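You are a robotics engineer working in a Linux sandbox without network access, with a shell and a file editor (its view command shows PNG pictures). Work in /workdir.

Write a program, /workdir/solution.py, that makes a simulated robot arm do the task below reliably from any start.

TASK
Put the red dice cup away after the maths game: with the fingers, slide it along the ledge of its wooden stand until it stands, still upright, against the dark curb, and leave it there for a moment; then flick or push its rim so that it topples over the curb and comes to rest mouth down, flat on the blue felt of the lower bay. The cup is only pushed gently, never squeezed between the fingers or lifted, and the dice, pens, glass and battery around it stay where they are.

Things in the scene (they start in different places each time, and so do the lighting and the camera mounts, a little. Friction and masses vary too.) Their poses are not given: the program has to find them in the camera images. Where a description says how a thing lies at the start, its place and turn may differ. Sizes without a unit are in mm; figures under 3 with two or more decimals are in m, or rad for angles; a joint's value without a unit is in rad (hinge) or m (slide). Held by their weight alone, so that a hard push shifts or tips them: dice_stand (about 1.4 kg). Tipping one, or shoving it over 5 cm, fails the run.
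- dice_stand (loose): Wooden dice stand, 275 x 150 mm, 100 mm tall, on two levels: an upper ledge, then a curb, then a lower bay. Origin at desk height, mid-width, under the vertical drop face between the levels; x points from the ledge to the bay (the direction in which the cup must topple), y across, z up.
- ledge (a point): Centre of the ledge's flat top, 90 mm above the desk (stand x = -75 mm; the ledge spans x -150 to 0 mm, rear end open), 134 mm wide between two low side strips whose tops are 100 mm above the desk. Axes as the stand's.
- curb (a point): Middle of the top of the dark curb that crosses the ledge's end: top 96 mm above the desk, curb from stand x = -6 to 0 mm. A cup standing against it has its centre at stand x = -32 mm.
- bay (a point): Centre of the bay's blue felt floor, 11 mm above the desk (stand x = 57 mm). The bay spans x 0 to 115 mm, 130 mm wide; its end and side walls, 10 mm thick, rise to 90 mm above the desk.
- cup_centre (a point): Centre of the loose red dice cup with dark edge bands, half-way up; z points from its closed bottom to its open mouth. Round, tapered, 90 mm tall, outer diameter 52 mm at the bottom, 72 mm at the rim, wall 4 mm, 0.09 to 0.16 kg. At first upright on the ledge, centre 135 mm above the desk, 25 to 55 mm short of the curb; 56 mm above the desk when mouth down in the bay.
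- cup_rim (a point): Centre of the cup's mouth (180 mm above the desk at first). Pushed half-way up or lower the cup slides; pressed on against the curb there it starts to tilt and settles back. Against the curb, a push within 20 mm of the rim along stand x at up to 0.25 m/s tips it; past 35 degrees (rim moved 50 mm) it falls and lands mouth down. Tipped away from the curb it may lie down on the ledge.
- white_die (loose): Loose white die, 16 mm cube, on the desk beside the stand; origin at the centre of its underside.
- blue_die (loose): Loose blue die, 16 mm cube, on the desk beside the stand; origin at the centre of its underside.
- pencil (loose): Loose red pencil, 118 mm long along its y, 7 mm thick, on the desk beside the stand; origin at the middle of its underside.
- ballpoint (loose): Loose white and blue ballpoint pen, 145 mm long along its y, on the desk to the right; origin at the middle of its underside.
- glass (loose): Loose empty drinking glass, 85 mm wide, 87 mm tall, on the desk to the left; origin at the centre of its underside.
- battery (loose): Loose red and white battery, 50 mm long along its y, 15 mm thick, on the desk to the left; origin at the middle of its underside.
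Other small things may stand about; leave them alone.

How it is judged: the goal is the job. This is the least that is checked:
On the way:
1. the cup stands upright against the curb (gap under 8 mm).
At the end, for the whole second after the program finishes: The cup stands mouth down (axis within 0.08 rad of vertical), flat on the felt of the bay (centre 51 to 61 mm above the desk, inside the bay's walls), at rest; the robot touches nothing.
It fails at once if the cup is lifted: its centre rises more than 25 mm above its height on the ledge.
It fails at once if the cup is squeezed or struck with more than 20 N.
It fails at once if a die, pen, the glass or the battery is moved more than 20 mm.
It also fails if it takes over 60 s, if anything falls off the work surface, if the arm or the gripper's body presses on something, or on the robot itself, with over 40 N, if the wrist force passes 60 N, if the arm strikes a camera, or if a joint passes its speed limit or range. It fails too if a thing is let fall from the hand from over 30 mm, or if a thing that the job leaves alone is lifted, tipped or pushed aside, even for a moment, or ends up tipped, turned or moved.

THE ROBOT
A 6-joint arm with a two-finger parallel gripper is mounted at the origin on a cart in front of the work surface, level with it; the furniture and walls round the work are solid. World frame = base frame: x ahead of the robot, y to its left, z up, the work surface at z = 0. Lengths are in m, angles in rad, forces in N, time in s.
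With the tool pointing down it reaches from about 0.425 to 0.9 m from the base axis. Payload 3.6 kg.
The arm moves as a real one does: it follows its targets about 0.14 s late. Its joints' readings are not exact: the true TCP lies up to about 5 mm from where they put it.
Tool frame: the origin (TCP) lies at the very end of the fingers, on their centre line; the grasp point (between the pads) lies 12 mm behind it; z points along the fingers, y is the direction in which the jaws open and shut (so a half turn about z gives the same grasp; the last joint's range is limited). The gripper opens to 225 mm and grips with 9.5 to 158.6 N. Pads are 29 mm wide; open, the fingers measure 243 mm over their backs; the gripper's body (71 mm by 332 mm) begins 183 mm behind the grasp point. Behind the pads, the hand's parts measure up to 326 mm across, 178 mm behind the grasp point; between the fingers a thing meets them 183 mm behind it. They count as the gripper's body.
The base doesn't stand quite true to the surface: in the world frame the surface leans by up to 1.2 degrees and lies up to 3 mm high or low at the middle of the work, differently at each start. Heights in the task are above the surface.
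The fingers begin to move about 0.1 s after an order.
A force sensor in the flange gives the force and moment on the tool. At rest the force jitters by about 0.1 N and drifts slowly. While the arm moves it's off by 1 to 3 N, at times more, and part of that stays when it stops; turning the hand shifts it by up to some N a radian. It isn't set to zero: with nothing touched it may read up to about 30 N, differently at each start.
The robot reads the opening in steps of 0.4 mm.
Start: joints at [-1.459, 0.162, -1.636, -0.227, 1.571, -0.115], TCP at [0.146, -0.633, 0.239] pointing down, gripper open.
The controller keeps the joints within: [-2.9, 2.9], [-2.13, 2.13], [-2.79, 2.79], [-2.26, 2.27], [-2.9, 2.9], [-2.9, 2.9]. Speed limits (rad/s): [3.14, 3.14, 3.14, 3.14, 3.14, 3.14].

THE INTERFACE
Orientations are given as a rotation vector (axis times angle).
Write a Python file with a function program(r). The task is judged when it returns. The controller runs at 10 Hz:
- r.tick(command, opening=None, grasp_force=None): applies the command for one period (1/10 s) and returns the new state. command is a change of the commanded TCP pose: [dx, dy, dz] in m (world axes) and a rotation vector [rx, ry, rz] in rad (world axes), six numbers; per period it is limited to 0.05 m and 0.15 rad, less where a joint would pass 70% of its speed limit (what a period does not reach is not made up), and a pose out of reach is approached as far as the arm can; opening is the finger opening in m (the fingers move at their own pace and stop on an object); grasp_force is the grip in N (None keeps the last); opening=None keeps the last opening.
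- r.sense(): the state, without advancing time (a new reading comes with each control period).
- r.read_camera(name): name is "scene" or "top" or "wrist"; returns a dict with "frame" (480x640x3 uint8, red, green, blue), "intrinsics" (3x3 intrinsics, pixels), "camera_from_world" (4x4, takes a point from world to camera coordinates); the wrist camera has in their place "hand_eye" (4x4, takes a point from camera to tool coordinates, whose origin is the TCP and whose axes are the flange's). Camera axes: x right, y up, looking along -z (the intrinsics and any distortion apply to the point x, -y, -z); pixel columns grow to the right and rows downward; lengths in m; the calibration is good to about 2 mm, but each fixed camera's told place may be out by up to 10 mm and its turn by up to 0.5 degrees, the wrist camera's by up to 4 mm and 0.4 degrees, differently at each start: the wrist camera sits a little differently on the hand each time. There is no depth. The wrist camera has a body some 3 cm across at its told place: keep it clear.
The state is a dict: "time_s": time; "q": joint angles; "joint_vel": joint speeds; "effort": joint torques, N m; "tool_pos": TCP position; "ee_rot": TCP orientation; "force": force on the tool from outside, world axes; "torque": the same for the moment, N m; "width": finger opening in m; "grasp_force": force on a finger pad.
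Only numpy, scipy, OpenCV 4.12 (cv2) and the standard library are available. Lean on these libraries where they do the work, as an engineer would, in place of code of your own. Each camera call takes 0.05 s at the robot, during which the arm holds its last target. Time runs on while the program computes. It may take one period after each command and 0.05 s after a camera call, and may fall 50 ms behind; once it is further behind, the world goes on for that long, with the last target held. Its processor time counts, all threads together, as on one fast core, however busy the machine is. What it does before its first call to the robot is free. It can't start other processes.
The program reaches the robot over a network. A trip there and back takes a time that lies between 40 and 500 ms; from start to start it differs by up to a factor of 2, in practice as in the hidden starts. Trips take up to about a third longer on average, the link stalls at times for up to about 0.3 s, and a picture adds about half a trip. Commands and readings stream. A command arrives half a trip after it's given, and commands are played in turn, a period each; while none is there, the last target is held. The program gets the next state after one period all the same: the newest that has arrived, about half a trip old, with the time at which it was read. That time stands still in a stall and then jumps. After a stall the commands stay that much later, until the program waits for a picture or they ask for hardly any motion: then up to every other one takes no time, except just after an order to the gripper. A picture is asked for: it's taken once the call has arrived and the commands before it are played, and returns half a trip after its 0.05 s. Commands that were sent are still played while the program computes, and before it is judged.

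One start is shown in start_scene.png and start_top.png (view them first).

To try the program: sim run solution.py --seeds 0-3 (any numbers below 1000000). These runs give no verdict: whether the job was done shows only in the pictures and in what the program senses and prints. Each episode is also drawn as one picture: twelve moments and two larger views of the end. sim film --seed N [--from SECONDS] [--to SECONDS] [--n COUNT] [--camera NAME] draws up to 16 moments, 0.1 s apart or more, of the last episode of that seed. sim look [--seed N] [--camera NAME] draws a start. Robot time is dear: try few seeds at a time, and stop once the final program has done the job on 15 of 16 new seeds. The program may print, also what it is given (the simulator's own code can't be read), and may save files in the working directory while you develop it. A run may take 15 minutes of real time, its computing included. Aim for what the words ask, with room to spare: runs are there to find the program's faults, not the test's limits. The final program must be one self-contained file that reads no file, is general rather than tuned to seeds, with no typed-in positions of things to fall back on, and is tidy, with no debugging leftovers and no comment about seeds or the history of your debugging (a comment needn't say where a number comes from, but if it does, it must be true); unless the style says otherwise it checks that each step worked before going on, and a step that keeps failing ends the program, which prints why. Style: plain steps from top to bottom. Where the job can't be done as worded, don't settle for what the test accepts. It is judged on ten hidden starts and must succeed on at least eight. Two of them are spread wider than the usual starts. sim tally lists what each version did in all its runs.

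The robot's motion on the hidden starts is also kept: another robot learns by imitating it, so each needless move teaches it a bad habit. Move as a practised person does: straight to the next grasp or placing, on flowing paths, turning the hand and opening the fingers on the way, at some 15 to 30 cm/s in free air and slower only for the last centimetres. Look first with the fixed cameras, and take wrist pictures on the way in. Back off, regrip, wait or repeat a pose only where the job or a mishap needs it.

View /workdir/start_scene.png

View /workdir/start_top.png

```bash
cd /workdir; ls -la; sim --help; sim run --help; sim look --help; sim film --help; nproc; python3 -V
```

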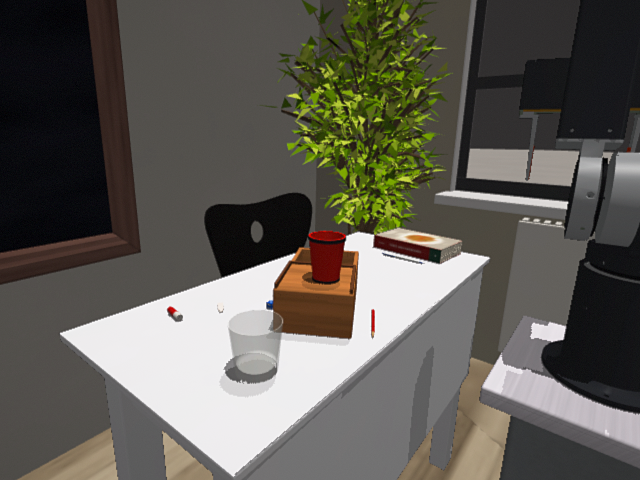

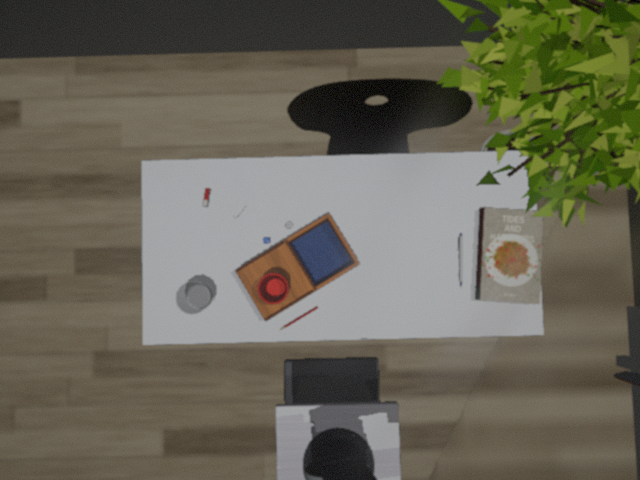

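```text
total 888
drwxr-xr-x  3 agent agent   4096 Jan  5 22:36 .
drwxr-xr-x 23 root  root    4096 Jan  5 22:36 ..
drwxr-xr-x  2 agent agent   4096 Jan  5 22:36 pics
-rw-r--r--  1 agent agent 420921 Jan  1  1970 start_scene.png
-rw-r--r--  1 agent agent 472677 Jan  1  1970 start_top.png
usage: sim [-h] {run,look,film,tally} ...

positional arguments:
  {run,look,film,tally}

options:
  -h, --help            show this help message and exit
usage: sim run [-h] [--seeds SEEDS] [--film] program

positional arguments:
  program

options:
  -h, --help     show this help message and exit
  --seeds SEEDS
  --film
usage: sim look [-h] [--seed SEED] [--camera CAMERA]

options:
  -h, --help       show this help message and exit
  --seed SEED
  --camera CAMERA
usage: sim film [-h] [--seed SEED] [--from START] [--to STOP] [--n N]
                [--camera CAMERA]

options:
  -h, --help       show this help message and exit
  --seed SEED
  --from START
  --to STOP
  --n N
  --camera CAMERA
4
Python 3.13.15
```

```bash
cd /workdir; for s in 0 1 2 3 4 5 6 7; do sim look --seed $s; done; sim look --seed 0 --camera wrist; ls pics
```

```text
picture: /workdir/pics/look_1.png
picture: /workdir/pics/look_2.png
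picture: /workdir/pics/look_3.png
picture: /workdir/pics/look_4.png
picture: /workdir/pics/look_5.png
picture: /workdir/pics/look_6.png
picture: /workdir/pics/look_7.png
picture: /workdir/pics/look_8.png
picture: /workdir/pics/look_9.png
look_1.png
look_2.png
look_3.png
look_4.png
look_5.png
look_6.png
look_7.png
look_8.png
look_9.png
```

```bash
cd /workdir; python3 -c "
import cv2
for i in range(1,10): print(cv2.imread(f'pics/look_{i}.png').shape)"
```

View /workdir/pics/look_1.png

View /workdir/pics/look_9.png

```text
(480, 640, 3)
(480, 640, 3)
(480, 640, 3)
(480, 640, 3)
(480, 640, 3)
(480, 640, 3)
(480, 640, 3)
(480, 640, 3)
(480, 640, 3)
```

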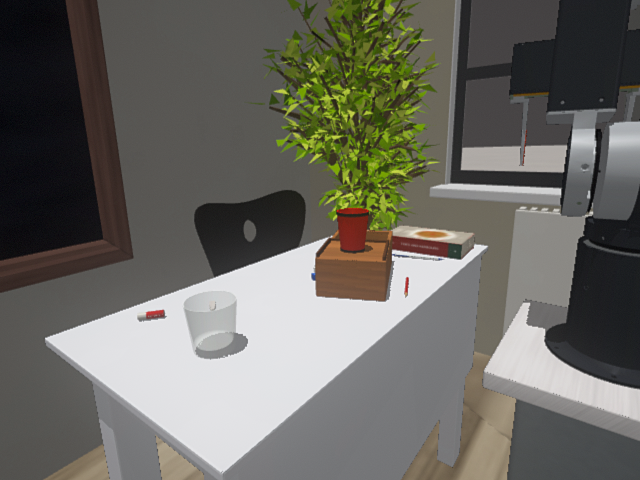

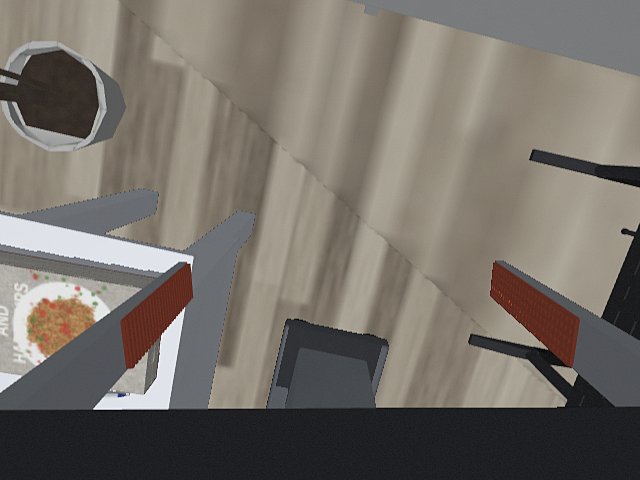

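```bash
cd /workdir; for s in 0 1 2 3 4 5 6 7 8 9 10 11; do sim look --seed $s --camera top; done >/dev/null; ls pics; python3 -c "
import cv2,numpy as np
im=[cv2.imread(f'pics/look_{i}.png')[100:400,100:580] for i in range(10,22)]
cv2.imwrite('m.png',np.vstack([np.hstack(im[i:i+3]) for i in range(0,12,3)]))
im=[cv2.imread(f'pics/look_{i}.png')[130:430,60:540] for i in range(1,9)]
cv2.imwrite('m2.png',np.vstack([np.hstack(im[i:i+2]) for i in range(0,8,2)]))"
```

View /workdir/m.png

View /workdir/m2.png

```text
look_1.png
look_10.png
look_11.png
look_12.png
look_13.png
look_14.png
look_15.png
look_16.png
look_17.png
look_18.png
look_19.png
look_2.png
look_20.png
look_21.png
look_3.png
look_4.png
look_5.png
look_6.png
look_7.png
look_8.png
look_9.png
```

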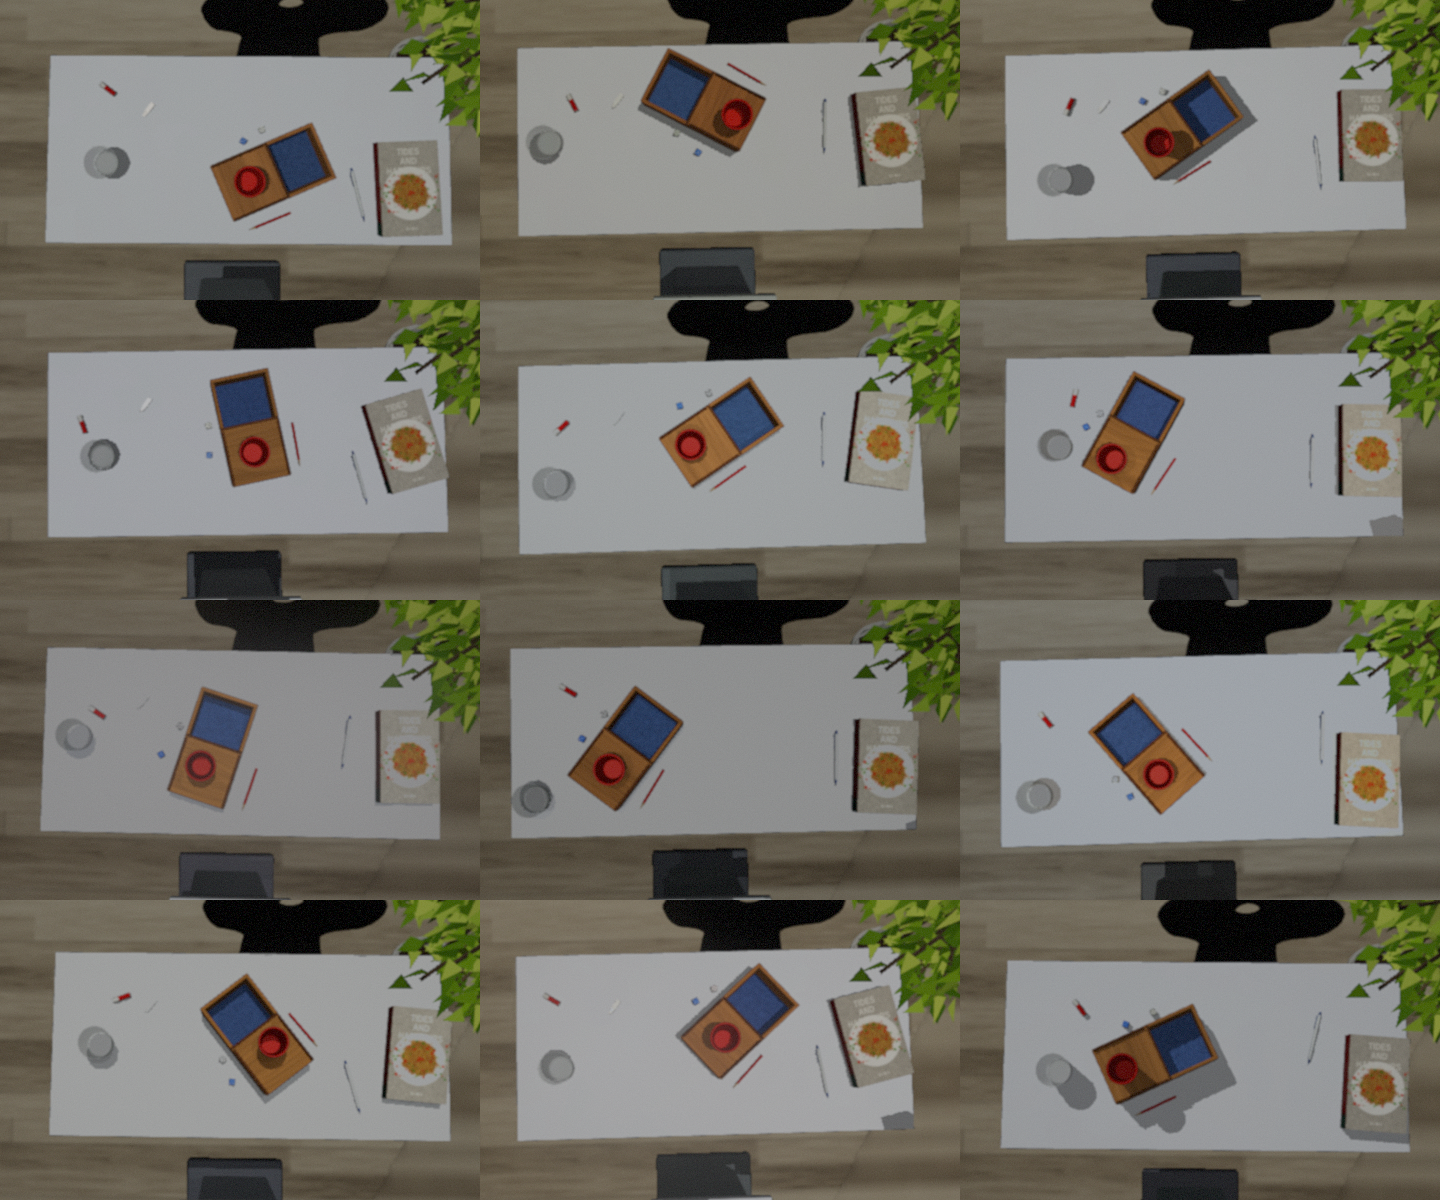

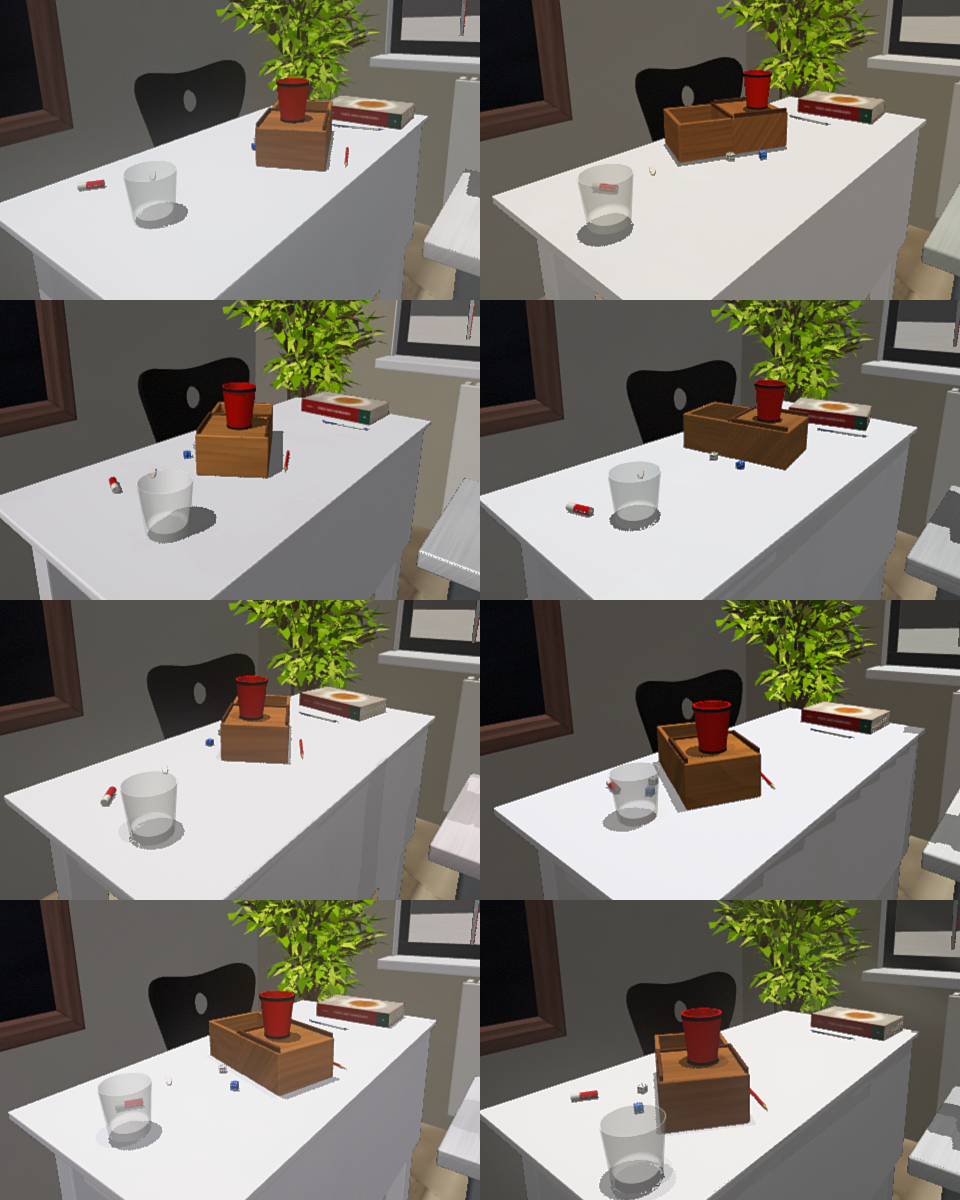

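```bash
cd /workdir; mkdir -p d; cat > dump.py <<'E'
import pickle,time,numpy as np
def program(r):
    s=r.sense(); print(s)
    d={n:r.read_camera(n) for n in ("scene","top","wrist")}
    print(r.sense()['time_s'])
    for n in d: print(n,{k:np.round(v,4) for k,v in d[n].items() if k!='frame'})
    pickle.dump((s,d),open('d/start_%d.pkl'%int(abs(s['force'][0])*1000),'wb'))
E
sim run dump.py --seeds 0-1; ls d pics
```

```text
seed 0: ran (1.77 s)
  peaks (forces smoothed over 0.04 s; joint_speed as a share of its limit): {'wrist_N': 0.28, 'joint_speed': 0.0}
  printed:
    {'time_s': 0.0, 'q': array([-1.45930477,  0.16183788, -1.63629542, -0.22642186,  1.57080104,
           -0.1153155 ]), 'joint_vel': array([ 0.00060892, -0.00049915, -0.00119359, -0.00020436, -0.0012006 ,
            0.00019061]), 'effort': array([-1.31514123e-01, -5.92787485e+01,  4.08622493e+01, -1.11047475e+01,
           -1.03071481e-02,  3.26655882e-03]), 'tool_pos': array([ 0.14613627, -0.63308169,  0.23803492]), 'ee_rot': array([-2.45804210e+00,  1.95538704e+00,  1.00903650e-03]), 'force': array([  6.96967306,  13.40962832, -22.46201445]), 'torque': array([ 0.467531  , -0.02437239,  0.13183816]), 'grasp_force': 0.0, 'width': 0.22499100000000002}
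    0.4333
    scene {'intrinsics': array([[385.8197,   0.    , 310.6039],
           [  0.    , 385.8197, 235.3018],
           [  0.    ,   0.    ,   1.    ]]), 'camera_from_world': array([[-0.7933, -0.6079, -0.032 ,  0.4594],
           [ 0.1314, -0.2224,  0.966 , -0.1847],
           [-0.5944,  0.7622,  0.2564, -0.5967],
           [ 0.    ,  0.    ,  0.    ,  1.    ]])}
    top {'intrinsics': array([[551.1221,   0.    , 314.2174],
           [  0.    , 551.1221, 238.3551],
           [  0.    ,   0.    ,   1.    ]]), 'camera_from_world': array([[-2.000e-04, -1.000e+00, -9.900e-03,  7.060e-02],
           [ 9.980e-01, -8.000e-04,  6.290e-02, -5.907e-01],
           [-6.290e-02, -9.800e-03,  9.980e-01, -1.408e+00],
           [ 0.000e+00,  0.000e+00,  0.000e+00,  1.000e+00]])}
    wrist {'intrinsics': array([[407.7075,   0.    , 324.4885],
           [  0.    , 407.7075, 241.9544],
           [  0.    ,   0.    ,   1.    ]]), 'hand_eye': array([[-1.100e-03,  9.724e-01,  2.334e-01,  9.590e-02],
           [ 1.000e+00,  1.000e-03,  4.000e-04, -1.190e-02],
           [ 2.000e-04,  2.334e-01, -9.724e-01, -2.944e-01],
           [ 0.000e+00,  0.000e+00,  0.000e+00,  1.000e+00]])}
seed 1: ran (1.73 s)
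  peaks (forces smoothed over 0.04 s; joint_speed as a share of its limit): {'wrist_N': 0.27, 'joint_speed': 0.0}
  printed:
    {'time_s': 0.0, 'q': array([-1.45930857,  0.16184675, -1.63630596, -0.22643008,  1.57079337,
           -0.11529588]), 'joint_vel': array([-0.00050713,  0.00025938, -0.00082806, -0.0008192 ,  0.0013391 ,
            0.00054608]), 'effort': array([ 8.86789363e-01, -5.98740675e+01,  4.07484580e+01, -1.10556414e+01,
            7.96587965e-02,  7.23471633e-03]), 'tool_pos': array([ 0.14613068, -0.6330805 ,  0.2380251 ]), 'ee_rot': array([-2.45801724e+00,  1.95541425e+00,  1.02996808e-03]), 'force': array([  2.00076054, -12.77386757,  -5.79186648]), 'torque': array([ 0.04316813, -0.00794815,  0.05120383]), 'grasp_force': 0.0, 'width': 0.22499100000000002}
    0.3917
    scene {'intrinsics': array([[385.8197,   0.    , 310.6039],
           [  0.    , 385.8197, 235.3018],
           [  0.    ,   0.    ,   1.    ]]), 'camera_from_world': array([[-0.7675, -0.641 ,  0.0073,  0.501 ],
           [ 0.174 , -0.1975,  0.9647, -0.199 ],
           [-0.6169,  0.7417,  0.2631, -0.5863],
           [ 0.    ,  0.    ,  0.    ,  1.    ]])}
    top {'intrinsics': array([[551.1221,   0.    , 314.2174],
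           [  0.    , 551.1221, 238.3551],
           [  0.    ,   0.    ,   1.    ]]), 'camera_from_world': array([[-0.0191, -0.9998,  0.0046,  0.068 ],
           [ 0.9996, -0.019 ,  0.0226, -0.55  ],
           [-0.0225,  0.0051,  0.9997, -1.4217],
           [ 0.    ,  0.    ,  0.    ,  1.    ]])}
    wrist {'intrinsics': array([[407.7075,   0.    , 324.4885],
           [  0.    , 407.7075, 241.9544],
           [  0.    ,   0.    ,   1.    ]]), 'hand_eye': array([[-1.100e-03,  9.724e-01,  2.334e-01,  9.590e-02],
           [ 1.000e+00,  1.000e-03,  4.000e-04, -1.190e-02],
           [ 2.000e-04,  2.334e-01, -9.724e-01, -2.944e-01],
           [ 0.000e+00,  0.000e+00,  0.000e+00,  1.000e+00]])}
2 run
d:
start_2000.pkl
start_6969.pkl

pics:
look_1.png
look_10.png
look_11.png
look_12.png
look_13.png
look_14.png
look_15.png
look_16.png
look_17.png
look_18.png
look_19.png
look_2.png
look_20.png
look_21.png
look_3.png
look_4.png
look_5.png
look_6.png
look_7.png
look_8.png
look_9.png
```

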